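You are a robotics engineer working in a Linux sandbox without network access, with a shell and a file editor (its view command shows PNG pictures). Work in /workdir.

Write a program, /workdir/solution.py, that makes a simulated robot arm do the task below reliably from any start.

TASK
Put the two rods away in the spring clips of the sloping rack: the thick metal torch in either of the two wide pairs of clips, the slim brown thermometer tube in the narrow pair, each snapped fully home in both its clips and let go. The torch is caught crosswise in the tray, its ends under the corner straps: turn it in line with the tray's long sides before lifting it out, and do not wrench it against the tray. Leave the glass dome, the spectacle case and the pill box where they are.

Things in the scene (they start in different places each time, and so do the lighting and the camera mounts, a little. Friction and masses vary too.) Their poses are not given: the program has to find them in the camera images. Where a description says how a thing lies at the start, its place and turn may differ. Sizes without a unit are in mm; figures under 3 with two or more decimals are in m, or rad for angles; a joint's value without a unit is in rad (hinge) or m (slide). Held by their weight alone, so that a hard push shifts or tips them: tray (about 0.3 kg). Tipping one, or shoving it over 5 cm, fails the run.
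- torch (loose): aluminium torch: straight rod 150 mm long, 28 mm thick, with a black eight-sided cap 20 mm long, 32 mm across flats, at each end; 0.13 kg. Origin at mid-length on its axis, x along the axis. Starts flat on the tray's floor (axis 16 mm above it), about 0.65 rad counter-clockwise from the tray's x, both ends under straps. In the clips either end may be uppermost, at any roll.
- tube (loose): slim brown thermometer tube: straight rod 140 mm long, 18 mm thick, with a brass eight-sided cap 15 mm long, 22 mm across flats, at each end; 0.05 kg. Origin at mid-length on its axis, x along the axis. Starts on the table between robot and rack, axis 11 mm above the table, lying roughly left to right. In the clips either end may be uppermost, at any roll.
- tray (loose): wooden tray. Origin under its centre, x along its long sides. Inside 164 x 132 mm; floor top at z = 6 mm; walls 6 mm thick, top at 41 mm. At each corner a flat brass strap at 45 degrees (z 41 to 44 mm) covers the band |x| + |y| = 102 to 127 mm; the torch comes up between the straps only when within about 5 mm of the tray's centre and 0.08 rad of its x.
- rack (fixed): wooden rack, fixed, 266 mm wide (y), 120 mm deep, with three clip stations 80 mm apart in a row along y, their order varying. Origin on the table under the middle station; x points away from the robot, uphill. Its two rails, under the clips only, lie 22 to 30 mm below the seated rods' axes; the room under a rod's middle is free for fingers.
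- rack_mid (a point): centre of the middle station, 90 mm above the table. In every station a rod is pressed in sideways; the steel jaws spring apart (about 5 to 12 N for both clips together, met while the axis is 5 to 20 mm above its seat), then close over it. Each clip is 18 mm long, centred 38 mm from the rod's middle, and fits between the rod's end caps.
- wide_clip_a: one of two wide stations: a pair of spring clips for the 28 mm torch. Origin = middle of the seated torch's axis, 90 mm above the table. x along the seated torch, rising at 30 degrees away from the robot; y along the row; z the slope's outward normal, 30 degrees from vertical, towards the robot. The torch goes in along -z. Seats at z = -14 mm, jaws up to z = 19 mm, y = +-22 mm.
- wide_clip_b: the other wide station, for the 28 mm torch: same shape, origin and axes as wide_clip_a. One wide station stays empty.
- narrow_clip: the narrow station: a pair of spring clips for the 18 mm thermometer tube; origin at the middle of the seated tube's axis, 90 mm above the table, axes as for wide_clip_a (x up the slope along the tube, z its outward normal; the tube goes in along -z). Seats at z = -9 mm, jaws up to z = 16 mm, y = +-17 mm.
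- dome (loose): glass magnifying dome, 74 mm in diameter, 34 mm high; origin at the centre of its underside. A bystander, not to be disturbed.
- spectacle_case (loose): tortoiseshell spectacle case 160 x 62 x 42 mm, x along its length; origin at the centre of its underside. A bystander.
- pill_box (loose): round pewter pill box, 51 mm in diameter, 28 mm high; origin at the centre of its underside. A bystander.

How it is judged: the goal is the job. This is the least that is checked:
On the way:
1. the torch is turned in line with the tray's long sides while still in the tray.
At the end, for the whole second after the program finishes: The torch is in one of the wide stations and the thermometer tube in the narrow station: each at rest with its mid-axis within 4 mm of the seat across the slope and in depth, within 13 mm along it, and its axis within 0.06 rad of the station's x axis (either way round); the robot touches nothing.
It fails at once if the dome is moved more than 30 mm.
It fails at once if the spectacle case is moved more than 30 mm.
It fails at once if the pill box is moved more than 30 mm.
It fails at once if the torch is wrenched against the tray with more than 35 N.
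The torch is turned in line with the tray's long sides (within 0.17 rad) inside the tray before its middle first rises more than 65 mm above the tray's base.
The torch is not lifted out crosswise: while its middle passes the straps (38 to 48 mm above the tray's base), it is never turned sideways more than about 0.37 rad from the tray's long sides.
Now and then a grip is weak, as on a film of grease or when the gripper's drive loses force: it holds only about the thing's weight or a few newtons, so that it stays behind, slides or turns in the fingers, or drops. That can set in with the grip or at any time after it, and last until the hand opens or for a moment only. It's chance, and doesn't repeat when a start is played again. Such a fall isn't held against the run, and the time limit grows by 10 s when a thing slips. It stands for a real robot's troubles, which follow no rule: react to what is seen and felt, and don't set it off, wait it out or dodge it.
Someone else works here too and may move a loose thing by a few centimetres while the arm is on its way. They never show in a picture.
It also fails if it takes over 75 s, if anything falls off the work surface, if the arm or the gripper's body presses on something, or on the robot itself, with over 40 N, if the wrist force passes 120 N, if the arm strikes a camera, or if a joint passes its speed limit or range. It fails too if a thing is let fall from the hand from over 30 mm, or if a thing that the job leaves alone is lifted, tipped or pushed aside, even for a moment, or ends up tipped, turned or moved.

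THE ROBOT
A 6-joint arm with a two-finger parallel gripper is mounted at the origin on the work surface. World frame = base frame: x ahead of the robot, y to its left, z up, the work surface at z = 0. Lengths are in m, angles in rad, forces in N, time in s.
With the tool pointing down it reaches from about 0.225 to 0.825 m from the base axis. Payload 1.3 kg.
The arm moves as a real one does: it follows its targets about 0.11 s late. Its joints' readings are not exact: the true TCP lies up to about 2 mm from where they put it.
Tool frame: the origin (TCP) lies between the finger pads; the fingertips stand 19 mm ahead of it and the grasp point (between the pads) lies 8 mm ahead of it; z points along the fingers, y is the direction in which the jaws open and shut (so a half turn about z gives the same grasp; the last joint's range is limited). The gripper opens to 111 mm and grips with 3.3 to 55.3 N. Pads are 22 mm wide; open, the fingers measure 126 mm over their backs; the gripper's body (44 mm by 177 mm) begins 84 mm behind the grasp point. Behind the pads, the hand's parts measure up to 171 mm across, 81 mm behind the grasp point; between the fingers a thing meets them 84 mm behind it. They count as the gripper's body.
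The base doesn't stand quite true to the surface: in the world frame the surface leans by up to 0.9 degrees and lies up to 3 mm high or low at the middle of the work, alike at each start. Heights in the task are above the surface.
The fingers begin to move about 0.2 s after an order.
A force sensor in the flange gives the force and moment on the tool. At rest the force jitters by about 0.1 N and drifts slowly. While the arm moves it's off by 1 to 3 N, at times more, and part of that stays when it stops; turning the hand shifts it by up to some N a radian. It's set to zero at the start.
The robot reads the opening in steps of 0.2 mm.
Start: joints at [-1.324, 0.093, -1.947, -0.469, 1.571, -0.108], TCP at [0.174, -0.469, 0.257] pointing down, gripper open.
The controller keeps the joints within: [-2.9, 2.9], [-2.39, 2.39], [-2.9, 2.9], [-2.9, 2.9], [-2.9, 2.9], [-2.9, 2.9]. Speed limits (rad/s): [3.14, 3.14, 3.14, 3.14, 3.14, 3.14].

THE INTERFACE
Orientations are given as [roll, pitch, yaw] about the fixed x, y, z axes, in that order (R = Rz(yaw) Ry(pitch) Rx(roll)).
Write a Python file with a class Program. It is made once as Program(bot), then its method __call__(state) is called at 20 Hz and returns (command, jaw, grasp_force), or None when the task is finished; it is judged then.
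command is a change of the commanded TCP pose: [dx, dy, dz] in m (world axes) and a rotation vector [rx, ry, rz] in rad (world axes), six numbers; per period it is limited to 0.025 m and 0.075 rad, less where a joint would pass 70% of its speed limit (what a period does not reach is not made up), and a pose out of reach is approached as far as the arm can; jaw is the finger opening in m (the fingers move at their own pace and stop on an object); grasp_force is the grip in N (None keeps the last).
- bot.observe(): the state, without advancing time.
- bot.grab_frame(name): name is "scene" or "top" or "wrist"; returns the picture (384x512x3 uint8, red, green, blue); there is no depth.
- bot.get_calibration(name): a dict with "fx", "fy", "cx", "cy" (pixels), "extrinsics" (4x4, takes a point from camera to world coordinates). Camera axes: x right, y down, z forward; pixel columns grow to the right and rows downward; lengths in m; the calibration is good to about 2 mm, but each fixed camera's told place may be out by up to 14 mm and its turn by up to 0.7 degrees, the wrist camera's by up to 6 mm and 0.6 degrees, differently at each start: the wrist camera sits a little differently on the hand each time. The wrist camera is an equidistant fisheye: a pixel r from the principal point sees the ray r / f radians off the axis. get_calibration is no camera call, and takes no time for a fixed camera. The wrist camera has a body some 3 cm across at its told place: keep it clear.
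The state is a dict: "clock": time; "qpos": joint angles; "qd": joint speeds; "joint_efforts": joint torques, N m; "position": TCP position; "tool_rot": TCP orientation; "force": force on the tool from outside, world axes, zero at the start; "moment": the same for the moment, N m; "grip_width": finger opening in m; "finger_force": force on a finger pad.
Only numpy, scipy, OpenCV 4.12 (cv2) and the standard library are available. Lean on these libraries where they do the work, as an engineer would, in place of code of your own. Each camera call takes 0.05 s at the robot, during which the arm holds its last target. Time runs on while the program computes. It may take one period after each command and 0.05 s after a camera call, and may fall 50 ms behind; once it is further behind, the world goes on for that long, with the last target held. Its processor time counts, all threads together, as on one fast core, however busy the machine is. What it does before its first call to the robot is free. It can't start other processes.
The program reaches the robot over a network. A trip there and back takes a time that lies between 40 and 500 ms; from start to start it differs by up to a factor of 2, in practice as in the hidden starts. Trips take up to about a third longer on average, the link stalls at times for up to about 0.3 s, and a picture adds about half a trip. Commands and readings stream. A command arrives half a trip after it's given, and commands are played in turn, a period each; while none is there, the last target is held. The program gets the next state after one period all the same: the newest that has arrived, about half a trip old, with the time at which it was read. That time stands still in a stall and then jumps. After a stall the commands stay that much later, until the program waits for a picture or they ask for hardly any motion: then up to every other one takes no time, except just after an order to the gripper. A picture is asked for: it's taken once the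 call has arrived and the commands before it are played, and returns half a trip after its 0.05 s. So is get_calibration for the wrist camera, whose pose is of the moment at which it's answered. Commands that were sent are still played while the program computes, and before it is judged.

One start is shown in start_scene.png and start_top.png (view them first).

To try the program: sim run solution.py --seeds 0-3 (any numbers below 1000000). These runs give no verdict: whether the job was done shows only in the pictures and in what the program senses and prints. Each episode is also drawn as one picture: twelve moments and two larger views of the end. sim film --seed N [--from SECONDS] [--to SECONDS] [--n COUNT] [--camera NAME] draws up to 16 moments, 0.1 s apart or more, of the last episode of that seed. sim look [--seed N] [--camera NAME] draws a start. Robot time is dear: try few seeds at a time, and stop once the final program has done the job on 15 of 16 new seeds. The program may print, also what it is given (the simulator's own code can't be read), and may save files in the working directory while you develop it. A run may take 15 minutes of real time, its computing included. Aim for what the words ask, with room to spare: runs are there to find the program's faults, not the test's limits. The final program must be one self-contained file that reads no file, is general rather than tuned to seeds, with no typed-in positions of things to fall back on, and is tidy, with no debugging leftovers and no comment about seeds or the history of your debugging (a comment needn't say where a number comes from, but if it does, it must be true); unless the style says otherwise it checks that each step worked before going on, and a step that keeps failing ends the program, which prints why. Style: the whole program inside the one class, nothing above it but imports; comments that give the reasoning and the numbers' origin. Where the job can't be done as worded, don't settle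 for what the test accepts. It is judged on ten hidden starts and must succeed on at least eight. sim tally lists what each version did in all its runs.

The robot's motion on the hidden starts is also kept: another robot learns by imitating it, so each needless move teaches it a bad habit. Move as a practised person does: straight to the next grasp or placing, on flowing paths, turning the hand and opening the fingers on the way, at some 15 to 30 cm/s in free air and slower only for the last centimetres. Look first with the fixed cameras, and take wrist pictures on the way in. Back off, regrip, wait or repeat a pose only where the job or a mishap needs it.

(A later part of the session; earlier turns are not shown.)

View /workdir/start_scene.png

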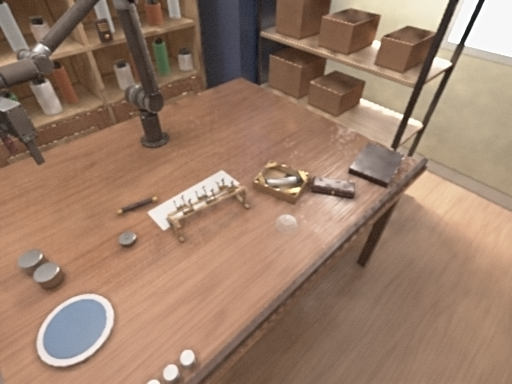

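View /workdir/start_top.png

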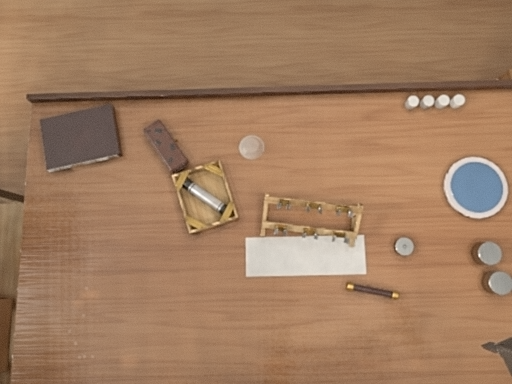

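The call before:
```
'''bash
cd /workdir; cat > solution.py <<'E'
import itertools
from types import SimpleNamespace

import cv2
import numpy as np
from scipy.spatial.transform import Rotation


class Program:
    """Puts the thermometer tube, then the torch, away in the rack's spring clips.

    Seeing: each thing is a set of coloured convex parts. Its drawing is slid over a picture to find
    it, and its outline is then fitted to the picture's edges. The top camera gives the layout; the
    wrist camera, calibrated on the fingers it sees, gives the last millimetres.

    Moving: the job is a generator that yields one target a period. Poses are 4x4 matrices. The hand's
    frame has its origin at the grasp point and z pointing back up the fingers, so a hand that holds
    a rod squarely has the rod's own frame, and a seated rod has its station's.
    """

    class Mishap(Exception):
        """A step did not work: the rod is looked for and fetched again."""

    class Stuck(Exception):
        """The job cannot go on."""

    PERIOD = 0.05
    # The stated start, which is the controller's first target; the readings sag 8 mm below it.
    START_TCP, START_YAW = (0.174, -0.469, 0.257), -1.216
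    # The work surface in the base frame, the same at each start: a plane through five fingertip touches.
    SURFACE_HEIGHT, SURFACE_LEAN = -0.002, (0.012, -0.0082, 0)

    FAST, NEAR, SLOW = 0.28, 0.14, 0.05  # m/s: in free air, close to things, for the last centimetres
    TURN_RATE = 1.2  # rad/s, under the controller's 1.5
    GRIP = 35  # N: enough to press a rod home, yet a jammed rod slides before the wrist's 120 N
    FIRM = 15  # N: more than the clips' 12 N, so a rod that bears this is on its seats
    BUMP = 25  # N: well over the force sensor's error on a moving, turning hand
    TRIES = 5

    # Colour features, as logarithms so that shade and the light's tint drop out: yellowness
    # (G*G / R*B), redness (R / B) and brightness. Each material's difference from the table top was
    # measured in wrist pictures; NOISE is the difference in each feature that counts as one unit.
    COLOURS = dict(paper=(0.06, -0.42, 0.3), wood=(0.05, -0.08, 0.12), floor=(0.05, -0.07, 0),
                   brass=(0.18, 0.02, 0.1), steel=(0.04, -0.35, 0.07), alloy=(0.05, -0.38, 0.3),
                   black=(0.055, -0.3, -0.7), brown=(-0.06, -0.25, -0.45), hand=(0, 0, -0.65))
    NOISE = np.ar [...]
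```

```text
0 0.52 0.02 -1 tube [-136.34  149.89    0.89] pill [717. 163.] grasp [-0.   0.   2.5  0.   0.  -0. ] 15.0  0.09 0.05 0.028 [  73.9  -26.7 -144.8]
1 0.52 0.02 -1 tube [-154.98 -193.58    1.23] pill [ 409. -314.] grasp [ 0.  -0.   2.5 -0.   0.   0. ] 50.0  0.088 0.05 0.028 [  72.9  -19.4 -146.2]
2 0.48 0.02 1 tube [-180.79  142.08    1.36] pill [ 446. -281.] grasp [-0.    0.    2.52 -0.    0.   -0.  ] 50.0  0.089 0.05 0.028 [  75.5  -24.1 -147.7]
3 0.5 0.02 -1 tube [-129.66  -16.02    1.19] pill [ 406. -294.] grasp [ 0.   -0.    2.52  0.    0.    0.  ] 9.8  0.088 0.044 0.028 [  70.1  -24.1 -144.6]
4 0.53 0.04 1 tube [-112.92   63.97    1.33] pill [ 439. -291.] grasp [-0.   -0.36  4.45  0.08  0.    0.  ] 14.7  0.092 0.039 0.028 [  68.8  -23.2 -152.7]
5 0.54 0.02 -1 tube [-162.59  -32.74    1.35] pill None grasp [-0.  -0.   2.5 -0.   0.   0. ] 25.1  0.09 0.05 0.028 [  66.5  -24.5 -150.7]
6 0.46 0.02 -1 tube [-142.71 -177.85   -1.55] pill [ 447. -334.] grasp [-0.  -0.   2.5 -0.   0.  -0. ] 50.0  0.087 0.05 0.028 [  70.8  -25.3 -142.7]
7 0.47 0.05 1 tube [-81.71  14.45   1.18] pill [ 370. -263.] grasp [-0.   -1.01  6.28  0.16  0.    0.  ] 10.7  0.12 0.032 0.028 [  70.4  -21.1 -146.1]
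8 0.43 0.02 1 tube [-173.11  -85.87    1.34] pill [ 398. -331.] grasp [-0.   0.   2.5 -0.   0.   0. ] 34.5  0.088 0.05 0.028 [  72.3  -20.7 -145.9]
9 0.45 0.02 -1 tube [-236.95   27.31    1.28] pill [ 421. -296.] grasp [ 0.    0.    2.52 -0.    0.    0.  ] 50.0  0.089 0.05 0.028 [  71.9  -25.7 -144.9]
10 0.48 0.02 1 tube [-129.62  122.86   -1.65] pill [ 401. -218.] grasp [-0.   0.   2.5 -0.   0.   0. ] 10.2  0.09 0.049 0.028 [  74.1  -20.1 -150.1]
11 0.49 0.11 0 tube [-60.65 -67.48   0.91] pill [ 357. -272.] grasp [-10.     1.01   6.26  -0.16   0.    -0.  ] 6.8  0.12 0.03 0.028 [  75.7  -24.3 -149. ]
12 0.48 0.02 0 tube [-250.23  110.2    -1.34] pill None grasp [0.  0.  2.5 0.  0.  0. ] 50.0  0.091 0.05 0.028 
13 0.49 0.02 1 tube [-131.52   48.45    1.54] pill [ 465. -279.] grasp [ 0.    0.    2.51 -0.    0.   -0.  ] 8.1  0.089 0.049 0.028 
14 0.52 0.03 -1 tube [-103.62    3.3     0.82] pill [ 427. -290.] grasp [ 0.   -0.    2.51 -0.    0.   -0.  ] 8.8  0.088 0.03 0.028 
15 0.5 0.02 1 tube [-137.88   -0.26    1.28] pill [ 460. -350.] grasp [0.  0.  2.5 0.  0.  0. ] 11.5  0.089 0.05 0.028 
16 0.5 0.02 -1 tube [-141.44    0.4     1.05] pill [ 448. -323.] grasp [-0.    0.    2.49  0.    0.   -0.  ] 14.1  0.089 0.05 0.028 
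17 0.52 0.02 0 tube [-242.86 -101.43   -1.3 ] pill [ 367. -343.] grasp [-0.    0.    2.51  0.    0.   -0.  ] 50.0  0.088 0.05 0.028 
18 0.49 0.02 1 tube [-260.09 -174.67   -1.03] pill [ 448. -374.] grasp [0.  0.  2.5 0.  0.  0. ] 50.0  0.087 0.05 0.028 
19 0.46 0.02 -1 tube [-170.69  107.2    -1.52] pill None grasp [ 0.    0.    2.52 -0.    0.    0.  ] 31.6  0.09 0.05 0.028 
20 0.44 0.02 -1 tube [-145.1   170.41    1.52] pill [ 450. -294.] grasp [ 0.   -0.    2.51  0.    0.    0.  ] 44.9  0.089 0.05 0.028 
21 0.44 0.02 -1 tube [-152.5  -119.18    1.04] pill [ 385. -324.] grasp [ 0.   0.   2.5  0.   0.  -0. ] 50.0  0.089 0.05 0.028 
22 0.46 0.02 0 tube [-126.63  127.62    0.89] pill [ 417. -333.] grasp [0.  0.  2.5 0.  0.  0. ] 14.8  0.089 0.045 0.028 
23 0.46 0.03 -1 tube [-101.75   34.29    1.23] pill None grasp [ 0.   -0.36  4.46  0.08  0.   -0.  ] 13.1  0.091 0.029 0.028 
24 0.46 0.03 0 tube [-125.36   75.94    1.25] pill None grasp [ 0.   -0.36  4.46  0.08  0.    0.  ] 16.1  0.091 0.05 0.028 
25 0.47 0.04 0 tube [-77.64  34.17  -1.1 ] pill None grasp [-0.   -1.01  6.26  0.16  0.    0.  ] 14.5  0.122 0.035 0.028 
26 0.51 0.02 -1 tube [-244.14   49.95    1.34] pill [ 386. -264.] grasp [ 0.    0.    2.51 -0.    0.   -0.  ] 50.0  0.09 0.05 0.028 
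27 0.54 0.03 0 tube [-120.94  -52.16    1.17] pill [ 445. -353.] grasp [-0.   0.   2.5 -0.   0.   0. ] 8.1  0.089 0.035 0.028 
28 0.47 0.02 1 tube [-162.96  -85.35    1.46] pill None grasp [ 0.   0.   2.5 -0.   0.   0. ] 26.2  0.089 0.05 0.028 
29 0.45 0.02 0 tube [-153.9   163.53   -0.72] pill None grasp [-0.   0.   2.5  0.   0.   0. ] 50.0  0.09 0.05 0.028 
30 0.51 0.03 1 tube [-97.23 137.43  -1.66] pill [ 396. -293.] grasp [ 0.   -0.    2.49 -0.    0.   -0.  ] 13.4  0.09 0.031 0.028 
31 0.51 0.02 0 tube [-252.46   77.5    -0.98] pill [ 374. -249.] grasp [0.   0.   2.52 0.   0.   0.  ] 50.0  0.09 0.05 0.028 
32 0.54 0.02 -1 tube [-144.48   88.92   -1.46] pill [ 471. -308.] grasp [-0.   -0.    2.52  0.    0.   -0.  ] 14.1  0.089 0.05 0.028 
33 0.52 0.02 1 tube [-92.96 176.63   1.47] pill None grasp [-0.    0.    2.51  0.    0.   -0.  ] 31.1  0.09 0.049 0.028 
34 0.45 0.03 -1 tube [-107.36   27.11   -1.6 ] pill None grasp [ 0.   -0.36  4.45  0.08  0.    0.  ] 13.5  0.092 0.034 0.028 
35 0.44 0.02 1 tube [-142.8    44.24    1.23] pill [ 377. -334.] grasp [ 0.   0.   2.5 -0.   0.  -0. ] 13.8  0.089 0.05 0.028 
36 0.48 0.02 -1 tube [-151.41   33.97    1.61] pill [ 418. -320.] grasp [-0.    0.    2.51  0.    0.    0.  ] 16.9  0.088 0.05 0.028 
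37 0.47 0.03 1 tube [-99.25 -36.76   1.5 ] pill [ 387. -354.] grasp [-0.   -0.36  4.46  0.08  0.    0.  ] 12.9  0.089 0.025 0.028 
38 0.51 0.02 0 tube [-171.66   96.85    0.81] pill [ 426. -307.] grasp [ 0.   -0.    2.51 -0.    0.    0.  ] 43.3  0.089 0.05 0.028 
39 0.5 0.03 -1 tube [-122.76    1.92    1.36] pill [ 392. -317.] grasp [-0.   -0.36  4.46  0.08  0.    0.  ] 15.9  0.091 0.049 0.028 
40 0.49 0.02 0 tube [-123.25  124.07   -1.26] pill [ 444. -290.] grasp [-0.  -0.   2.5  0.   0.   0. ] 26.2  0.089 0.044 0.028 
41 0.51 0.02 -1 tube [-199.89   90.02   -1.8 ] pill [ 430. -292.] grasp [-0.    0.    2.51 -0.    0.    0.  ] 50.0  0.09 0.05 0.028 
42 0.51 0.02 -1 tube [-168.46   33.19   -0.81] pill None grasp [ 0.   0.   2.5 -0.   0.  -0. ] 44.8  0.09 0.05 0.028 
43 0.5 0.05 1 tube [-77.36 -30.4    1.77] pill [ 449. -298.] grasp [ 0.   -1.01  6.26  0.16  0.    0.  ] 9.5  0.121 0.032 0.028 
44 0.47 0.02 1 tube [-180.63   29.64   -1.39] pill [ 449. -321.] grasp [ 0.    0.    2.52 -0.    0.   -0.  ] 38.9  0.089 0.05 0.028 
45 0.47 0.02 0 tube [-165.8   -75.09    1.53] pill [ 442. -354.] grasp [ 0.    0.    2.51  0.    0.   -0.  ] 27.0  0.088 0.05 0.028 
46 0.47 0.02 -1 tube [-168.99  -43.25    0.96] pill [ 462. -364.] grasp [ 0.   0.   2.5 -0.   0.   0. ] 39.5  0.089 0.05 0.028 
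47 0.48 0.14 -1 tube [-28.3    2.15  -1.12] pill [ 435. -299.] grasp [-50.05   0.08   6.69  -0.    -1.     0.3 ] 7.4 END 0.126 0.032 0.028 
48 0.47 0.16 1 tube [-47.49  12.89   1.81] pill [715. 150.] grasp [-50.07   0.06   6.69  -0.    -1.     0.3 ] 9.6 END 0.117 0.03 0.028 
49 0.51 0.04 -1 tube [-124.19  -62.09   -1.38] pill [ 436. -301.] grasp [ 0.   -0.36  4.45  0.08  0.    0.  ] 17.7  0.09 0.05 0.028 
50 0.48 0.03 -1 tube [-89.71 175.44   1.45] pill [ 468. -219.] grasp [ 0.   -0.    2.51 -0.    0.   -0.  ] 28.3  0.09 0.045 0.028 
51 0.48 0.04 0 tube [-83.51  65.59  -1.37] pill [ 403. -346.] grasp [ 0.   -1.01  6.27  0.16  0.   -0.  ] 12.5  0.12 0.034 0.028 
52 0.5 0.02 1 tube [-173.26  176.05    1.56] pill None grasp [-0.    0.    2.51  0.    0.    0.  ] 50.0  0.09 0.05 0.028 
53 0.43 0.03 0 tube [-93.88  -9.89   1.18] pill None grasp [ 0.   -0.36  4.45  0.08  0.    0.  ] 13.4  0.106 0.026 0.028 
54 0.47 0.02 -1 tube [-130.44    6.28   -1.46] pill [ 429. -259.] grasp [ 0.    0.    2.51 -0.    0.    0.  ] 7.4  0.089 0.047 0.028 
55 0.52 0.02 0 tube [-131.72  -10.67   -1.46] pill [ 449. -262.] grasp [ 0.   0.   2.5 -0.   0.   0. ] 9.7  0.089 0.048 0.028 
56 0.5 0.02 1 tube [-147.56   28.29   -1.6 ] pill [ 458. -275.] grasp [ 0.   0.   2.5 -0.   0.   0. ] 15.4  0.09 0.05 0.028 
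57 0.48 0.02 0 tube [-189.69    3.21    1.71] pill [ 439. -294.] grasp [-0.    0.    2.52 -0.    0.   -0.  ] 50.0  0.09 0.05 0.028 
58 0.48 0.02 -1 tube [-93.2  319.3    1.39] pill None grasp [ 0.   0.   2.5 -0.   0.  -0. ] 50.0  0.091 0.05 0.028 
59 0.49 0.04 -1 tube [-122.03  -16.61    1.43] pill [ 387. -287.] grasp [ 0.   -0.36  4.45  0.08  0.   -0.  ] 14.7  0.092 0.048 0.028 
60 0.51 0.02 -1 tube [-134.56   22.86    0.95] pill [ 414. -324.] grasp [-0.   0.   2.5 -0.   0.  -0. ] 13.6  0.088 0.05 0.028 
61 0.49 0.02 0 tube [-252.84  -79.7    -1.23] pill [ 431. -289.] grasp [ 0.    0.    2.52 -0.    0.   -0.  ] 50.0  0.089 0.05 0.028 
62 0.5 0.02 0 tube [-146.61 -114.58    1.15] pill [ 383. -304.] grasp [-0.   0.   2.5  0.   0.   0. ] 32.6  0.088 0.05 0.028 
63 0.48 0.03 1 tube [-117.36  -89.25    1.55] pill [ 406. -266.] grasp [ 0.   -0.36  4.44  0.08  0.    0.  ] 14.3  0.092 0.044 0.028 
64 0.43 0.02 0 tube [-171.34  -30.3     1.67] pill [ 381. -305.] grasp [ 0.    0.    2.51 -0.    0.    0.  ] 34.5  0.089 0.05 0.028 
65 0.44 0.02 -1 tube [-202.87 -120.5     0.49] pill [ 266. -228.] grasp [0.   0.   2.49 0.   0.   0.  ] 50.0  0.087 0.05 0.028 
66 0.47 0.02 0 tube [-152.38  -69.55   -1.63] pill [ 465. -319.] grasp [0.   0.   2.51 0.   0.   0.  ] 17.2  0.089 0.05 0.028 
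67 0.45 0.02 0 tube [-155.89  289.52    1.59] pill None grasp [ 0.   0.   2.5  0.   0.  -0. ] 50.0  0.091 0.05 0.028 
68 0.44 0.02 0 tube [-102.67 -231.64    1.71] pill [ 400. -326.] grasp [ 0.    0.    2.49  0.    0.   -0.  ] 50.0  0.088 0.05 0.028 
69 0.46 0.02 1 tube [-141.48   -1.24   -1.28] pill None grasp [0.   0.   2.51 0.   0.   0.  ] 13.7  0.09 0.05 0.028 
70 0.46 0.02 1 tube [-242.22 -190.64    1.06] pill [ 431. -347.] grasp [ 0.  -0.   2.5 -0.   0.  -0. ] 50.0  0.087 0.05 0.028 
71 0.45 0.02 0 tube [ 453.14 -213.39    1.68] pill None grasp [0.   0.   2.49 0.   0.   0.  ] 50.0  0.088 0.05 0.028 
72 0.44 0.02 0 tube [-143.6   107.12    1.54] pill [ 375. -338.] grasp [-0.   -0.    2.51  0.    0.    0.  ] 13.4  0.088 0.05 0.028 
73 0.45 0.15 1 tube [-64.17   7.35   1.5 ] pill [ 463. -347.] grasp [-49.91  -0.04   6.7    0.    -1.    -0.3 ] 8.5 END 0.124 0.028 0.028 
74 0.44 0.19 1 tube [-46.25   9.47   1.68] pill None grasp [-50.09   0.05   6.7   -0.    -1.     0.6 ] 4.1 END 0.116 0.028 0.028 
75 0.46 0.03 1 tube [-117.54  -35.74   -1.39] pill [ 435. -327.] grasp [ 0.   -0.36  4.45  0.08  0.    0.  ] 14.5  0.091 0.045 0.028 
76 0.48 0.03 1 tube [-105.22   -6.24   -1.24] pill None grasp [ 0.   -0.36  4.45  0.08  0.   -0.  ] 13.7  0.092 0.032 0.028 
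77 0.42 0.02 1 tube [-193.6   152.03   -1.74] pill [ 412. -281.] grasp [ 0.    0.    2.52 -0.    0.    0.  ] 50.0  0.089 0.05 0.028 
78 0.45 0.02 0 tube [-133.43  154.22    1.43] pill None grasp [-0.    0.    2.51  0.    0.    0.  ] 20.8  0.091 0.05 0.028 
79 0.44 0.02 0 tube [-143.41  143.72   -1.04] pill None grasp [-0.   0.   2.5 -0.   0.   0. ] 50.0  0.091 0.05 0.028 
80 0.47 0.02 -1 tube [-116.34 -137.1     1.48] pill [ 397. -352.] grasp [ 0.   -0.    2.51 -0.    0.    0.  ] 26.8  0.087 0.046 0.028 
81 0.45 0.02 -1 tube [-159.11  -73.82   -1.23] pill [ 412. -340.] grasp [-0.   0.   2.5 -0.   0.  -0. ] 23.7  0.088 0.05 0.028 
82 0.5 0.02 1 tube [-152.73   70.9    -1.53] pill [ 475. -313.] grasp [0.  0.  2.5 0.  0.  0. ] 20.6  0.09 0.05 0.028 
83 0.46 0.03 0 tube [-96.8   40.83  -1.46] pill [ 436. -317.] grasp [ 0.   -0.36  4.45  0.08  0.   -0.  ] 12.8  0.106 0.028 0.028 
84 0.46 0.03 1 tube [-114.39   12.81    1.41] pill [ 451. -270.] grasp [ 0.   -0.36  4.47  0.08  0.    0.  ] 13.9  0.091 0.039 0.028 
85 0.48 0.02 -1 tube [-177.47   42.36   -0.99] pill None grasp [-0.   0.   2.5 -0.   0.   0. ] 43.9  0.09 0.05 0.028 
86 0.45 0.04 -1 tube [-79.28  -7.2    1.08] pill [ 392. -297.] grasp [ 0.   -1.01  6.27  0.16  0.   -0.  ] 11.7  0.121 0.034 0.028 
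87 0.46 0.03 -1 tube [-92.73 171.72   1.08] pill [ 447. -288.] grasp [0.  0.  2.5 0.  0.  0. ] 13.8  0.09 0.044 0.028 
88 0.47 0.02 -1 tube [-231.72  -24.69    1.7 ] pill [ 419. -292.] grasp [ 0.   -0.    2.52 -0.    0.    0.  ] 50.0  0.088 0.05 0.028 
89 0.45 0.11 0 tube [-69.76  -7.84  -1.4 ] pill [ 423. -275.] grasp [-10.    -1.01   6.25   0.16   0.     0.  ] 5.5  0.121 0.032 0.028 
90 0.45 0.02 -1 tube [-135.3   158.2    -1.23] pill [ 451. -241.] grasp [ 0.   -0.    2.51 -0.    0.    0.  ] 50.0  0.09 0.05 0.028 
91 0.44 0.03 1 tube [-88.7   45.08  -0.86] pill [ 483. -323.] grasp [ 0.   -0.36  4.45  0.08  0.    0.  ] 12.0  0.12 0.035 0.028
```

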